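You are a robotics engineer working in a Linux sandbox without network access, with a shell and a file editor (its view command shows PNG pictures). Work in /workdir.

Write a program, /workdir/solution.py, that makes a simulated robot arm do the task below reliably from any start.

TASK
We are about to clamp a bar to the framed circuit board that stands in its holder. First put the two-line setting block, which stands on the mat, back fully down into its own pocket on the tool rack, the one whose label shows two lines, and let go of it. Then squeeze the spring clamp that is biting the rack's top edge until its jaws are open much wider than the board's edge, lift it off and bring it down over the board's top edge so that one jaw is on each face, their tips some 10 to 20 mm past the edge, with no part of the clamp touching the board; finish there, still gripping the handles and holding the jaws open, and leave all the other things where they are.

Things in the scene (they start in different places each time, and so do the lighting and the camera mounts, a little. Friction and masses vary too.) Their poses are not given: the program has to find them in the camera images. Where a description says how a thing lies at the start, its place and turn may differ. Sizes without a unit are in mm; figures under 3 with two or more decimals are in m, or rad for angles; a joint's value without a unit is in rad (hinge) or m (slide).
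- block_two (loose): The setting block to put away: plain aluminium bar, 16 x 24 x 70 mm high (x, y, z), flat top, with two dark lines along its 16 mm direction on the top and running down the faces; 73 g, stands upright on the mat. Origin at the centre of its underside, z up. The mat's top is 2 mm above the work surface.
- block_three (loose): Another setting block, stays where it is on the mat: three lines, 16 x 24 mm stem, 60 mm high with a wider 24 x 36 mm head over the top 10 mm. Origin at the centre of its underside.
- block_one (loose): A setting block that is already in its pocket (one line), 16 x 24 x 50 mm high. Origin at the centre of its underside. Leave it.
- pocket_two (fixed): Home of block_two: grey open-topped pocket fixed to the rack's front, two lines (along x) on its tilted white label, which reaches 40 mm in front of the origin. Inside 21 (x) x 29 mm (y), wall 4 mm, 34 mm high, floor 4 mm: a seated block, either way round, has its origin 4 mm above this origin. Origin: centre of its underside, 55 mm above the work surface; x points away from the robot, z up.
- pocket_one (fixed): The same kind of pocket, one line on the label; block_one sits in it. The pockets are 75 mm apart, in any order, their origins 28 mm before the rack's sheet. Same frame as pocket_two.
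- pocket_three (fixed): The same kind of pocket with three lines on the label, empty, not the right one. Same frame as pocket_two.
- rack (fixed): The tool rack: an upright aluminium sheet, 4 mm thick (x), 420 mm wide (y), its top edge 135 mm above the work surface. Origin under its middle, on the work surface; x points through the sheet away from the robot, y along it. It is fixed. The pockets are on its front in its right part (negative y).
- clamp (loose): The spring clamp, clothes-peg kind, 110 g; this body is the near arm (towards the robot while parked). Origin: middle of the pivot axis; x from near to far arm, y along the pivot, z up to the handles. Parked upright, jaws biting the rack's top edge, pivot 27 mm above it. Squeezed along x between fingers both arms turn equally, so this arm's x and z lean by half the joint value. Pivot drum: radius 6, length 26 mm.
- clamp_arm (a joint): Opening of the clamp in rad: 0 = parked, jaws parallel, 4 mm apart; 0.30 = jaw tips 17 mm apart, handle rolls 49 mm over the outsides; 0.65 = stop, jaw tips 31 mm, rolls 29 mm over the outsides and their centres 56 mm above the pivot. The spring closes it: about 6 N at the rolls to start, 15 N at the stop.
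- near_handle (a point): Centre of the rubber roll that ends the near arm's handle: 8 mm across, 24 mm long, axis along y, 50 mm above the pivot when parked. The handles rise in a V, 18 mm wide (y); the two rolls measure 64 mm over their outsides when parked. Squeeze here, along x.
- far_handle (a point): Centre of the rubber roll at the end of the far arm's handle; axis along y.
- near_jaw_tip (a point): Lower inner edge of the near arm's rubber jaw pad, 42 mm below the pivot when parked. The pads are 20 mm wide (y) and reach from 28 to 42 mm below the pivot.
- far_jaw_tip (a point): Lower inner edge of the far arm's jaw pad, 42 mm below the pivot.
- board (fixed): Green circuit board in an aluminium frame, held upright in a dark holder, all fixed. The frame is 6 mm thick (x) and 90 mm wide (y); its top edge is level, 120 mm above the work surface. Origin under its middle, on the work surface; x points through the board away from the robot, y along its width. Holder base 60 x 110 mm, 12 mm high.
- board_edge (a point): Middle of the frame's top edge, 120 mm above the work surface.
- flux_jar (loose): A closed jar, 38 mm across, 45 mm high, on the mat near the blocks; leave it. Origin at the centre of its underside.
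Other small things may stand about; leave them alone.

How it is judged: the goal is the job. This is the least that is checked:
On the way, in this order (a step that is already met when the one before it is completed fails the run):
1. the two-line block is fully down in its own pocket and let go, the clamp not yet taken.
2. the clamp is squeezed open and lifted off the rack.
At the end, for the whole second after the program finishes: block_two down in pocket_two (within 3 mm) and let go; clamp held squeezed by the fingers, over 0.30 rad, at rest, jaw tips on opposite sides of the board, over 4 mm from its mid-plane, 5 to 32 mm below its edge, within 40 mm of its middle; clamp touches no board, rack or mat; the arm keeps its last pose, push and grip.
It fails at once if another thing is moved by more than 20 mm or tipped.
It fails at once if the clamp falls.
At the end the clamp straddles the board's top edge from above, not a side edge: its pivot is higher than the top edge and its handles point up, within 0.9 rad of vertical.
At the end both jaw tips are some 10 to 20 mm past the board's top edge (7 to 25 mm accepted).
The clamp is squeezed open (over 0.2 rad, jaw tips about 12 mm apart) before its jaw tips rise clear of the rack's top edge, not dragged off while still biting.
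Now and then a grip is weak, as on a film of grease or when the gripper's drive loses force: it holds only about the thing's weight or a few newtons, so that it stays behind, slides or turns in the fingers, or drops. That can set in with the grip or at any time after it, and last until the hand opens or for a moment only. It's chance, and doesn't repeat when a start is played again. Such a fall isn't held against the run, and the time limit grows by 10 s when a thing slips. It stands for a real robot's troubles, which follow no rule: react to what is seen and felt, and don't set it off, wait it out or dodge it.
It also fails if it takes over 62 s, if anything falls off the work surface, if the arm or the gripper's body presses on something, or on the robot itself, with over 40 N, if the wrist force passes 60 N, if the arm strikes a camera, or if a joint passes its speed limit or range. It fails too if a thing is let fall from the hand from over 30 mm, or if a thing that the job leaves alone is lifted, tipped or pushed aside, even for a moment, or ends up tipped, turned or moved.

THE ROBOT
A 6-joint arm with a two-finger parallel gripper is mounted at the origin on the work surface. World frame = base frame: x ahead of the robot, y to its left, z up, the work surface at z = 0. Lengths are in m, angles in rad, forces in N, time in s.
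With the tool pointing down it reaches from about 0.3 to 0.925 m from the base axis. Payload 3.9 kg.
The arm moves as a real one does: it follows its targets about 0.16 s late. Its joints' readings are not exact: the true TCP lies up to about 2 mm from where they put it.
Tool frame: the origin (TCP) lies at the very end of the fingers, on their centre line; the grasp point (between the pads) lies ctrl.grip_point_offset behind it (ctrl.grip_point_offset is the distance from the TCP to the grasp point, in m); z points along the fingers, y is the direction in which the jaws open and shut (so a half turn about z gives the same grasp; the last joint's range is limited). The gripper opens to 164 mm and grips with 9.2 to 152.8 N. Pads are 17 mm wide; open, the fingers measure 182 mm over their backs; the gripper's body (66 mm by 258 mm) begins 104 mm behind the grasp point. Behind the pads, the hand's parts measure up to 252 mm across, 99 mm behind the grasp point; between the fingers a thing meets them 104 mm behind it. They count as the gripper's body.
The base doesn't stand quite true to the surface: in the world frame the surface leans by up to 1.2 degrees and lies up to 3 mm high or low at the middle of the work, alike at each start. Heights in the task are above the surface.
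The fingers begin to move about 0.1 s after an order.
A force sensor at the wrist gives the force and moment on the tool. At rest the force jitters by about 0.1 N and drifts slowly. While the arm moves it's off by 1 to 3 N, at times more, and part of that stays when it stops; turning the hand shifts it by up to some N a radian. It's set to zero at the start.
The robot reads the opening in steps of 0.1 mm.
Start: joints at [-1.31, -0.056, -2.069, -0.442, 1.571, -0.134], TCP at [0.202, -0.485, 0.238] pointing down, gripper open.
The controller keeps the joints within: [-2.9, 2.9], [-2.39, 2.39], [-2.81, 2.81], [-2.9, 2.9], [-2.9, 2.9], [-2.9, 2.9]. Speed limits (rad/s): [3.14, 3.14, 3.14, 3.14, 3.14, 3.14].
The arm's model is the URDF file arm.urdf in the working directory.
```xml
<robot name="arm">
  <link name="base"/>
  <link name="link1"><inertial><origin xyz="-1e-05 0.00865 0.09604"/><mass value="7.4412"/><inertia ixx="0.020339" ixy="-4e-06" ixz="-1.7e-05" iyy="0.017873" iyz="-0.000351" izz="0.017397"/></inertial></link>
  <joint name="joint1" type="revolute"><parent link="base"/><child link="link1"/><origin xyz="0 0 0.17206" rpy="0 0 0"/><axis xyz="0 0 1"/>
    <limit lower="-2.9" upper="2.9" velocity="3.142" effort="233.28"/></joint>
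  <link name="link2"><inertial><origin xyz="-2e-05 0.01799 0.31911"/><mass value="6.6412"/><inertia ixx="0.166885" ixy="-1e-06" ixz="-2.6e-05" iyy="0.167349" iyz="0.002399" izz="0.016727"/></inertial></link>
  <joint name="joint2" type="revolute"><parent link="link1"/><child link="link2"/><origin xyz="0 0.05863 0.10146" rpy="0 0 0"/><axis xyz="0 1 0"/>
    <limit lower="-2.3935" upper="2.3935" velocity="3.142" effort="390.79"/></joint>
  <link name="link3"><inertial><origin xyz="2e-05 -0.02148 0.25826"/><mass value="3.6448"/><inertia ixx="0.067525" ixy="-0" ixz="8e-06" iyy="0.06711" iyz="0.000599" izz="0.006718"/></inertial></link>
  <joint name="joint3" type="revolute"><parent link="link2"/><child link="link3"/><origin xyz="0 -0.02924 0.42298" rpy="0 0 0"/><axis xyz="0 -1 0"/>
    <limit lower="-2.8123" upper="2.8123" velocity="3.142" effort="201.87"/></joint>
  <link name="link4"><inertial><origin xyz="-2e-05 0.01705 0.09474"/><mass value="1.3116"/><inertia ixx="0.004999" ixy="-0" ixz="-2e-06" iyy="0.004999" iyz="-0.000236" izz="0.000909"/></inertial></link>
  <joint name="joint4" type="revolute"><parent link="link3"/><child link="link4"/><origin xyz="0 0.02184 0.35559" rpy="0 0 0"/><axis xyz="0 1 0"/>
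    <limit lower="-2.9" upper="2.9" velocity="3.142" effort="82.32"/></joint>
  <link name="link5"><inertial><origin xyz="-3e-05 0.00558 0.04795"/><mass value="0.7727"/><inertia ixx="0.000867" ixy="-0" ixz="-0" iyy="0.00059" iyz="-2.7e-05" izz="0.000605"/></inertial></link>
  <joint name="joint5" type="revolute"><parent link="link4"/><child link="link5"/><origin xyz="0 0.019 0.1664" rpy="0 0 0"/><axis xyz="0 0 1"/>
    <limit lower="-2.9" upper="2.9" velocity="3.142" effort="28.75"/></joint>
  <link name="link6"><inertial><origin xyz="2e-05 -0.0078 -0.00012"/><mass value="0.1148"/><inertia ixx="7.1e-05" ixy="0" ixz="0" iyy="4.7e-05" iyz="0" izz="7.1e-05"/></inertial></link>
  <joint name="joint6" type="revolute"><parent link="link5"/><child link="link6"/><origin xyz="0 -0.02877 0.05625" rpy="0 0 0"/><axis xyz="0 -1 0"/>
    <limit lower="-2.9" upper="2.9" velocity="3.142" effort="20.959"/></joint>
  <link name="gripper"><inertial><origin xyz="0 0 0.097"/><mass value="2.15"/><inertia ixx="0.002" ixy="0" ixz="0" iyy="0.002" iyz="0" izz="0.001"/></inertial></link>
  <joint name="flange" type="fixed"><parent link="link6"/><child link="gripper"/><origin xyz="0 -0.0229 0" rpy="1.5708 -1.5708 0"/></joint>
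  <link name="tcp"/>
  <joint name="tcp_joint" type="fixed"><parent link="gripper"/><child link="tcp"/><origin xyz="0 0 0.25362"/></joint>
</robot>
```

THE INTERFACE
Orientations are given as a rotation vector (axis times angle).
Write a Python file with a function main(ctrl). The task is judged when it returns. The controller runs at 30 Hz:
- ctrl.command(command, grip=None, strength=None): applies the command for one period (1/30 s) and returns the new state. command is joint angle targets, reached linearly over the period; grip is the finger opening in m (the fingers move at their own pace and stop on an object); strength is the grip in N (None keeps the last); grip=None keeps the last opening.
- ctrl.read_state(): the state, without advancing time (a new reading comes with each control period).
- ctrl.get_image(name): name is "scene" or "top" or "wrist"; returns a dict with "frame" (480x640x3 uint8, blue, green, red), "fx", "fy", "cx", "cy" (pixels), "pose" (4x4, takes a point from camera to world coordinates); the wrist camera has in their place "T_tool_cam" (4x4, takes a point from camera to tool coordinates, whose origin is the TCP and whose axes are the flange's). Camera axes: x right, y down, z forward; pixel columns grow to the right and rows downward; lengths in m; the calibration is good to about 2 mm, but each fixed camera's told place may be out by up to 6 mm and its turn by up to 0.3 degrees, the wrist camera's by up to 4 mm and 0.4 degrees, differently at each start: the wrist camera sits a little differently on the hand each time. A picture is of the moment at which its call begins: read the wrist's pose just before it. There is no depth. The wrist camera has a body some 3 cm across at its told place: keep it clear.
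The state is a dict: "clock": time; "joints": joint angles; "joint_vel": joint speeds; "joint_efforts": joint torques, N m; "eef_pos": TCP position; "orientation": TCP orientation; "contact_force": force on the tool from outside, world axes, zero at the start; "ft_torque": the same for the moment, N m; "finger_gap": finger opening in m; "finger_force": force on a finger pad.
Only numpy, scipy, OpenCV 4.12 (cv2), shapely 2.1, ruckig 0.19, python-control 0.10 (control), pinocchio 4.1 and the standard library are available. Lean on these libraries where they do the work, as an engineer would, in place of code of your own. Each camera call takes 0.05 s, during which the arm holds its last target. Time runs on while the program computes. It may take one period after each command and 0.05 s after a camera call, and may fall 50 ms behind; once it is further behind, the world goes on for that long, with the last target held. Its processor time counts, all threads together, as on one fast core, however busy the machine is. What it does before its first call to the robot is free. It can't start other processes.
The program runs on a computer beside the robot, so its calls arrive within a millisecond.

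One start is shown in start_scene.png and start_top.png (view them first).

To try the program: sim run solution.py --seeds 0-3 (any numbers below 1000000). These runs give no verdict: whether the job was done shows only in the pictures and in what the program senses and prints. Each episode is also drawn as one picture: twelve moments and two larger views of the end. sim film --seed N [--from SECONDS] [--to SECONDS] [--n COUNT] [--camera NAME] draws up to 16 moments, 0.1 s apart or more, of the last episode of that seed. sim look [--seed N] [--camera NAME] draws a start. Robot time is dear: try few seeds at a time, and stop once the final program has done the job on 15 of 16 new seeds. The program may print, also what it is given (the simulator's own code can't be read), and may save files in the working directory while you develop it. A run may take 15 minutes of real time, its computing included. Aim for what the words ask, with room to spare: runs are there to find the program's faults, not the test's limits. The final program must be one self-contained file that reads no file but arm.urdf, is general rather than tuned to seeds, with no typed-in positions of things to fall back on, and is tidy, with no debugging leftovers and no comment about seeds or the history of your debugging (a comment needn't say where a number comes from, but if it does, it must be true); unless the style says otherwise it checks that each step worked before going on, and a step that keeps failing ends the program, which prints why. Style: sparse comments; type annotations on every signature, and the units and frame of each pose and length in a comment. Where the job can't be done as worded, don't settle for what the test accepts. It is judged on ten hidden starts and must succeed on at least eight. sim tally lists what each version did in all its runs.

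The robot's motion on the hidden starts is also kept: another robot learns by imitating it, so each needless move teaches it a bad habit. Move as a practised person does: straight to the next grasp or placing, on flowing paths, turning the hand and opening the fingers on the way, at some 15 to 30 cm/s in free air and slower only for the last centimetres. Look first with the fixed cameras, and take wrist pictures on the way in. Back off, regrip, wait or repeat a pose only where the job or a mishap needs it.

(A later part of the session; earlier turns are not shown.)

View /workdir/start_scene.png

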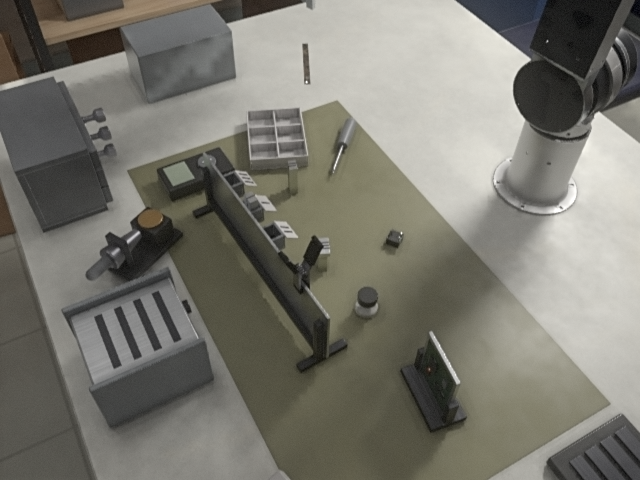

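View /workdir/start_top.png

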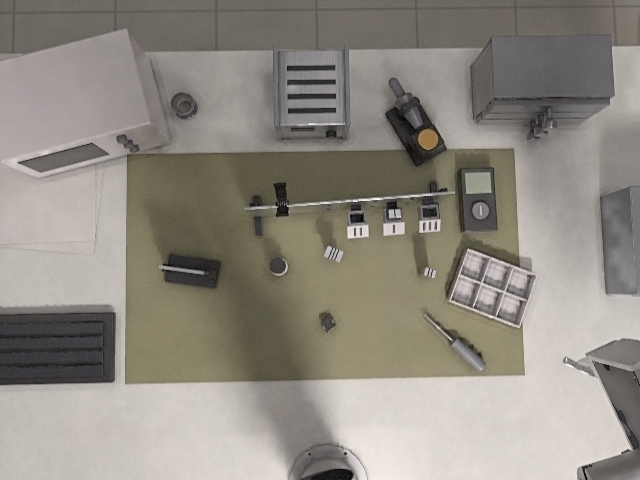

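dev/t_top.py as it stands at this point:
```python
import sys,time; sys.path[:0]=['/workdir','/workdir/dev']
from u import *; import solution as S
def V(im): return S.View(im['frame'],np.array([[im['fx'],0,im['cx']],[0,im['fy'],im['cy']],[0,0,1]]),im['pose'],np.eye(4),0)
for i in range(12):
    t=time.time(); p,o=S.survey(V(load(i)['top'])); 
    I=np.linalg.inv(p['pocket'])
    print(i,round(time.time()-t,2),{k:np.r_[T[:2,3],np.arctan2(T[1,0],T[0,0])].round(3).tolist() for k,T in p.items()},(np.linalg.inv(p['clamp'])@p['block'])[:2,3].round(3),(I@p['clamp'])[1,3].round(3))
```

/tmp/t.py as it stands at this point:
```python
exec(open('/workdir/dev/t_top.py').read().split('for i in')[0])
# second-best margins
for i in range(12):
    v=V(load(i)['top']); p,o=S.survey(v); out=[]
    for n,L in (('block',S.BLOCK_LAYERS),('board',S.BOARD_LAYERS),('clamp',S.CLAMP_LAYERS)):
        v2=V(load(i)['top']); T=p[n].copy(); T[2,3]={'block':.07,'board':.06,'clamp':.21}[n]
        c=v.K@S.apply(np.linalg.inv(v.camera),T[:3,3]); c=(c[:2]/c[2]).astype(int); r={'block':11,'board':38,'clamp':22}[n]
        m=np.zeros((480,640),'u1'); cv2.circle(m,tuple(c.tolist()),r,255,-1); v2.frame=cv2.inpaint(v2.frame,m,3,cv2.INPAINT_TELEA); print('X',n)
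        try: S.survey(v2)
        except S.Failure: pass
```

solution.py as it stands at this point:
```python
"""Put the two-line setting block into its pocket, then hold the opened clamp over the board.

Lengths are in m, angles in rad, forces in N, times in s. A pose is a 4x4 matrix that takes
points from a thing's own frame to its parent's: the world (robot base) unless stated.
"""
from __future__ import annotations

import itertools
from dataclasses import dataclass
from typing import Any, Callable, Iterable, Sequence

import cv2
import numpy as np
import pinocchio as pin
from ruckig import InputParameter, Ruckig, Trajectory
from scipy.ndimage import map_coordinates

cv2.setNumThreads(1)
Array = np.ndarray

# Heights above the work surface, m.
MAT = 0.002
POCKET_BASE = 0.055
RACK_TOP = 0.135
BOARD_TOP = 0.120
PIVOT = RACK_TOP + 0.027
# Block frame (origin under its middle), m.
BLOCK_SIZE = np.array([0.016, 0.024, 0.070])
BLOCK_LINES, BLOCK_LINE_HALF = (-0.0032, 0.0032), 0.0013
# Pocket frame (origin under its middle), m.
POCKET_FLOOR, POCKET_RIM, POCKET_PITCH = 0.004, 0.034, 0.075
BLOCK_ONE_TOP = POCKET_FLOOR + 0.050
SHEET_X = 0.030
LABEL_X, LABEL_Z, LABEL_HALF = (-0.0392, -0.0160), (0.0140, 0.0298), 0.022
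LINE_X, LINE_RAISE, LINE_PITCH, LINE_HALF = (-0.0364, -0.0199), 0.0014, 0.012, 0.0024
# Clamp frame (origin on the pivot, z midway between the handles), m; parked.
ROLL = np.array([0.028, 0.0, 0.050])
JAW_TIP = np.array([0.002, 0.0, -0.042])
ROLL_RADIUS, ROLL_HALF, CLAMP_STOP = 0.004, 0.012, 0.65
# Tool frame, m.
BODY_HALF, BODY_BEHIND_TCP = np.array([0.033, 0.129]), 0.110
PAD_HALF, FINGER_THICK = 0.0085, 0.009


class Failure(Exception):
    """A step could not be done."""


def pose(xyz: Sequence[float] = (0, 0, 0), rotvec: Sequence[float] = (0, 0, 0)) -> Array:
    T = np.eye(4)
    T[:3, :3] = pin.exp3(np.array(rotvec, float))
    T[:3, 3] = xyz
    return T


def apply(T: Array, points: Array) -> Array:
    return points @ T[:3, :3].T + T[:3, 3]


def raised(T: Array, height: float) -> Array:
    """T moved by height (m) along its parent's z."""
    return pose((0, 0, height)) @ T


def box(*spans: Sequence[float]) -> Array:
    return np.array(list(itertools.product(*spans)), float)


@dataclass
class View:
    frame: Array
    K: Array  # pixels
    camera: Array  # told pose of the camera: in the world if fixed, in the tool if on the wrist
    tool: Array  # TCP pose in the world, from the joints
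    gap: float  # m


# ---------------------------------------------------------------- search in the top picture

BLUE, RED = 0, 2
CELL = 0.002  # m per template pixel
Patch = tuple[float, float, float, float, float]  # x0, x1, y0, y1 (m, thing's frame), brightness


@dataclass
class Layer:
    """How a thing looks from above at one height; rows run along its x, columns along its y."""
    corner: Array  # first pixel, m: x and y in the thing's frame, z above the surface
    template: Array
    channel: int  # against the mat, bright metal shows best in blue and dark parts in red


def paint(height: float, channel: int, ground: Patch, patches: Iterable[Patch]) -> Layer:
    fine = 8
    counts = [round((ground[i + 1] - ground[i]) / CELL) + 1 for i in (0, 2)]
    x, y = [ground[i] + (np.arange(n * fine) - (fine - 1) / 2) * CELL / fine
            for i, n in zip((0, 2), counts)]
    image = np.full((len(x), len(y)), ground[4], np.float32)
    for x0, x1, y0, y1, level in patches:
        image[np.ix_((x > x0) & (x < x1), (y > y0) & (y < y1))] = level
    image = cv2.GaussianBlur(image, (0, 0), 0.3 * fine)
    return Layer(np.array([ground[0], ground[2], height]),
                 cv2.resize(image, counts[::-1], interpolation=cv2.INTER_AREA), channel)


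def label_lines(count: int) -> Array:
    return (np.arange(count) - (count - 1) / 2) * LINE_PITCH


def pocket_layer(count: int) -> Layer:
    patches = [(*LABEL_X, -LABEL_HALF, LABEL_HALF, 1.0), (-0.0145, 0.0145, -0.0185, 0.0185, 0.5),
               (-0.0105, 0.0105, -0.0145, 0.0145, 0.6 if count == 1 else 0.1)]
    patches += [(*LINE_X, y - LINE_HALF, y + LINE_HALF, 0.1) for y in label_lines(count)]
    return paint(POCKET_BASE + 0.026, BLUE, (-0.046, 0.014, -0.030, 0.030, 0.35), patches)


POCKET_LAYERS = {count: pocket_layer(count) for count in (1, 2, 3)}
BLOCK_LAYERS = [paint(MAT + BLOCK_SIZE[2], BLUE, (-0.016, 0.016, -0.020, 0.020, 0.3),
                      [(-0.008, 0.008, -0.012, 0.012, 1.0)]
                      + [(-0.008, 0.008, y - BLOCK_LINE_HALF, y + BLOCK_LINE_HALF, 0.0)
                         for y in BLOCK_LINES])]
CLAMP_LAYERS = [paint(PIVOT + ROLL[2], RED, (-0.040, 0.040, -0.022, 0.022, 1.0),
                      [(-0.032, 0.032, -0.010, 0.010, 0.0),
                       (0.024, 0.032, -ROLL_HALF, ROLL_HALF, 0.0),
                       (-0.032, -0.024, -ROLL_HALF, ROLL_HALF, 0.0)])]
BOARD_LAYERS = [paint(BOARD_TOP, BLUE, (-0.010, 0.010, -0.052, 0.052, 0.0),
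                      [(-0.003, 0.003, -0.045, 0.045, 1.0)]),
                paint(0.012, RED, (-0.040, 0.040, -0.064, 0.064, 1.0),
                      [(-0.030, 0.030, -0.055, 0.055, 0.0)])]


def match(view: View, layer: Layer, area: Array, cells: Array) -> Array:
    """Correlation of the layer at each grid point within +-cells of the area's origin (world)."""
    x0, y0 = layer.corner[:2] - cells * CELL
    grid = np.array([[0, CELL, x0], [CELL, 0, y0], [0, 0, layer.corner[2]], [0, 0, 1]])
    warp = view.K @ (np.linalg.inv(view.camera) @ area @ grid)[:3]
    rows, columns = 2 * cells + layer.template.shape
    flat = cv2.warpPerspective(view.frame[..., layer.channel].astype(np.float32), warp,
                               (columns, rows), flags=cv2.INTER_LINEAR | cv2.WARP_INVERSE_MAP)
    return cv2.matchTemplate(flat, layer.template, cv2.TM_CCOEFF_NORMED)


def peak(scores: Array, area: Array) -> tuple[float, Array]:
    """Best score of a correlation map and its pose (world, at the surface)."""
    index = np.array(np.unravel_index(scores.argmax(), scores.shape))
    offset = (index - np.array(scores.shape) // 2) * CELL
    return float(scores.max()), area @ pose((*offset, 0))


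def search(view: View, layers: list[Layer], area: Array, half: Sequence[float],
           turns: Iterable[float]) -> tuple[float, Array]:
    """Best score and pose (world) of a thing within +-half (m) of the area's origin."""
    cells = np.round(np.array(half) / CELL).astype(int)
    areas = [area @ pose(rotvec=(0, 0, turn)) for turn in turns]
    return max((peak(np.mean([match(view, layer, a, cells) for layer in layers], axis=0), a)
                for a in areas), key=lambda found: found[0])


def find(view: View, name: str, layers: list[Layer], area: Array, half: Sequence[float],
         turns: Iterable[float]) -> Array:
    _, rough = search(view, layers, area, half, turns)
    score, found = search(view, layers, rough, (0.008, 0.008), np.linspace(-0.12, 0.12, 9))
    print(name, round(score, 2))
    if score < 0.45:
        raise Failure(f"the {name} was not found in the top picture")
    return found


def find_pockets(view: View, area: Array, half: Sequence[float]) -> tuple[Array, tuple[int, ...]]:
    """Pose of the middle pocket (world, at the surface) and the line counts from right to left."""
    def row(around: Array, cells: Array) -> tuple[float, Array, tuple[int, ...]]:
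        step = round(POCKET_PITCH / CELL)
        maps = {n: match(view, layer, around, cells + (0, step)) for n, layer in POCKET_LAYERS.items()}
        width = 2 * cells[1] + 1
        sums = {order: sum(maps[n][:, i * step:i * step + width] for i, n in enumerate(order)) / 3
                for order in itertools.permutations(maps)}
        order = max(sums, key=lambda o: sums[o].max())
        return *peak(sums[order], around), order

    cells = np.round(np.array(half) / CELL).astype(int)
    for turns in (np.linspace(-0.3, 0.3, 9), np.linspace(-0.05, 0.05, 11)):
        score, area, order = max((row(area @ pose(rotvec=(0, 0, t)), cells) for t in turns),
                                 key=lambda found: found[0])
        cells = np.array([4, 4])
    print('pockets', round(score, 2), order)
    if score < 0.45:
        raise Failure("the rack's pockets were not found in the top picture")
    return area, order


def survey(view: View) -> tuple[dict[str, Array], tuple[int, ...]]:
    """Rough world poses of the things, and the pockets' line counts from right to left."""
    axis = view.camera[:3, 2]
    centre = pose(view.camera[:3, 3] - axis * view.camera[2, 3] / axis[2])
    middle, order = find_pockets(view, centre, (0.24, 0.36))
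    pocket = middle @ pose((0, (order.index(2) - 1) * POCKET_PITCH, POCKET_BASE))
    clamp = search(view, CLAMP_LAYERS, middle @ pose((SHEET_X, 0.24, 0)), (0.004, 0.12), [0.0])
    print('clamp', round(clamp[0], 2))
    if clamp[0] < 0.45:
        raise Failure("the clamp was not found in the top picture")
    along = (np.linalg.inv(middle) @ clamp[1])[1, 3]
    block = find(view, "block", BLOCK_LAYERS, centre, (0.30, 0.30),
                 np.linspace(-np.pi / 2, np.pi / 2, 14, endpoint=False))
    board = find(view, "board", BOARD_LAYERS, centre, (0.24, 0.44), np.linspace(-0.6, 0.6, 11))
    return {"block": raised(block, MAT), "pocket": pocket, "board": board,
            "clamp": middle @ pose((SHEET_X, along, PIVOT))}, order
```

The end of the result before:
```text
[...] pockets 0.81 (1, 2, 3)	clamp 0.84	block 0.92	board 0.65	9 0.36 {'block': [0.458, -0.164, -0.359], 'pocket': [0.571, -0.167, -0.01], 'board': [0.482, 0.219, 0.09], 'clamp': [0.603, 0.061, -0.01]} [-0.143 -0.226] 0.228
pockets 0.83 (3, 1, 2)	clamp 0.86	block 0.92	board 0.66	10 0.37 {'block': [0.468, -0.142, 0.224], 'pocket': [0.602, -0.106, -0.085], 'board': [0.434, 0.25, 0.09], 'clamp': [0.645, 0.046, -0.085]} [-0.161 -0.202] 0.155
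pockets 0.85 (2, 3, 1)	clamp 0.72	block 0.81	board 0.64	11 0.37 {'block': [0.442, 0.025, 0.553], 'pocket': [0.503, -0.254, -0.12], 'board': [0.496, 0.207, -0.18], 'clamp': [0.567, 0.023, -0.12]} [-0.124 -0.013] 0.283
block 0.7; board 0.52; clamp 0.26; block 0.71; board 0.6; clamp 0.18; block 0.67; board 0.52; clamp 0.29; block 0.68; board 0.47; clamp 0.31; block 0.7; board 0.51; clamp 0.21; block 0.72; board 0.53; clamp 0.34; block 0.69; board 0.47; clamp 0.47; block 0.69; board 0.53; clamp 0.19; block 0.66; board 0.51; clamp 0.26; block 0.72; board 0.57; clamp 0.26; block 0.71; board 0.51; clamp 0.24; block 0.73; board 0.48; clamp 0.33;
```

```bash
cd /workdir; python3 - <<'E'
s=open('solution.py').read()
s=s.replace("    channel: int  # against the mat, bright metal shows best in blue and dark parts in red\n","    channel: int\n")
s=s.replace("BLUE, RED = 0, 2\n","# Against the olive mat, bright metal shows best in blue, dark parts in red, and anything grey\n# in blue over red.\nBLUE, RED, GREYNESS = range(3)\n")
s=s.replace("for y in BLOCK_LINES])]","for y in BLOCK_LINES]),\n                paint(MAT + BLOCK_SIZE[2], GREYNESS, (-0.018, 0.018, -0.022, 0.022, 0.0),\n                      [(-0.008, 0.008, -0.012, 0.012, 1.0)])]")
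s=s.replace("""paint(0.012, RED, (-0.040, 0.040, -0.064, 0.064, 1.0),
                      [(-0.030, 0.030, -0.055, 0.055, 0.0)])]""","""paint(0.012, GREYNESS, (-0.044, 0.044, -0.068, 0.068, 0.0),
                      [(-0.030, 0.030, -0.055, 0.055, 1.0)])]""")
s=s.replace("view.frame[..., layer.channel].astype(np.float32), warp,\n                               (columns, rows), flags","view.channels[layer.channel], warp, (columns, rows),\n                               flags")
s=s.replace("    gap: float  # m\n","""    gap: float  # m

    @cached_property
    def channels(self) -> tuple[Array, Array, Array]:
        blue, _, red = cv2.split(self.frame.astype(np.float32))
        return blue, red, 100 * np.minimum((blue + 10) / (red + 10), 1)
""").replace("from typing","from functools import cached_property\nfrom typing")
open('solution.py','w').write(s)
E
python3 dev/t_top.py | paste - - - - - | cut -c1-200;python3 /tmp/t.py | awk '/^X/{n=$2;next} $1==n{printf "%s %s; ",n,$2;n=""}'
```

```text
pockets 0.84 (2, 1, 3)	clamp 0.79	block 0.95	board 0.9	0 0.38 {'block': [0.44, 0.085, -0.509], 'pocket': [0.595, -0.238, -0.12], 'board': [0.424, 0.267, 0.09], 'clamp': [0.66, 0.049, -0.12]} [-0.222  
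pockets 0.79 (1, 3, 2)	clamp 0.77	block 0.91	board 0.89	1 0.36 {'block': [0.476, 0.049, 0.194], 'pocket': [0.578, -0.022, 0.095], 'board': [0.485, 0.286, 0.24], 'clamp': [0.593, 0.137, 0.095]} [-0.126
pockets 0.87 (2, 3, 1)	clamp 0.8	block 0.9	board 0.92	2 0.34 {'block': [0.462, 0.053, -0.164], 'pocket': [0.542, -0.22, 0.02], 'board': [0.405, 0.182, 0.15], 'clamp': [0.566, 0.056, 0.02]} [-0.104 -0.
pockets 0.86 (3, 2, 1)	clamp 0.81	block 0.91	board 0.86	3 0.35 {'block': [0.462, 0.074, -0.224], 'pocket': [0.567, -0.172, 0.02], 'board': [0.51, 0.263, -0.15], 'clamp': [0.594, 0.018, 0.02]} [-0.13  
pockets 0.83 (2, 1, 3)	clamp 0.78	block 0.91	board 0.87	4 0.39 {'block': [0.437, 0.127, -0.553], 'pocket': [0.612, -0.212, 0.105], 'board': [0.473, 0.284, 0.03], 'clamp': [0.615, 0.053, 0.105]} [-0.16
pockets 0.85 (1, 2, 3)	clamp 0.83	block 0.93	board 0.89	5 0.36 {'block': [0.441, 0.054, -0.449], 'pocket': [0.515, -0.134, -0.01], 'board': [0.423, 0.27, 0.15], 'clamp': [0.547, 0.078, -0.01]} [-0.106
pockets 0.87 (3, 1, 2)	clamp 0.89	block 0.91	board 0.91	6 0.39 {'block': [0.465, -0.036, -0.03], 'pocket': [0.545, -0.071, -0.02], 'board': [0.519, 0.26, -0.18], 'clamp': [0.577, 0.045, -0.02]} [-0.11
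pockets 0.84 (1, 2, 3)	clamp 0.84	block 0.9	board 0.86	7 0.41 {'block': [0.464, -0.065, 0.613], 'pocket': [0.565, -0.149, 0.045], 'board': [0.537, 0.243, -0.06], 'clamp': [0.585, 0.082, 0.045]} [-0.12
pockets 0.85 (1, 2, 3)	clamp 0.82	block 0.89	board 0.92	8 0.37 {'block': [0.441, -0.139, -0.06], 'pocket': [0.539, -0.191, -0.065], 'board': [0.454, 0.205, 0.06], 'clamp': [0.584, 0.039, -0.065]} [-0.
pockets 0.81 (1, 2, 3)	clamp 0.84	block 0.92	board 0.9	9 0.36 {'block': [0.458, -0.164, -0.389], 'pocket': [0.571, -0.167, -0.01], 'board': [0.482, 0.221, 0.09], 'clamp': [0.603, 0.061, -0.01]} [-0.14
pockets 0.83 (3, 1, 2)	clamp 0.86	block 0.93	board 0.9	10 0.37 {'block': [0.468, -0.142, 0.224], 'pocket': [0.602, -0.106, -0.085], 'board': [0.434, 0.252, 0.09], 'clamp': [0.645, 0.046, -0.085]} [-0.
pockets 0.85 (2, 3, 1)	clamp 0.72	block 0.88	board 0.9	11 0.4 {'block': [0.442, 0.025, 0.553], 'pocket': [0.503, -0.254, -0.12], 'board': [0.497, 0.209, -0.18], 'clamp': [0.567, 0.023, -0.12]} [-0.124
block 0.61; board 0.59; clamp 0.26; block 0.61; board 0.6; clamp 0.18; block 0.62; board 0.57; clamp 0.29; block 0.6; board 0.58; clamp 0.31; block 0.65; board 0.59; clamp 0.21; block 0.62; board 0.59; clamp 0.34; block 0.63; board 0.54; clamp 0.47; block 0.6; board 0.6; clamp 0.19; block 0.63; board 0.61; clamp 0.26; block 0.63; board 0.56; clamp 0.26; block 0.64; board 0.62; clamp 0.24; block 0.62; board 0.56; clamp 0.33;
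```

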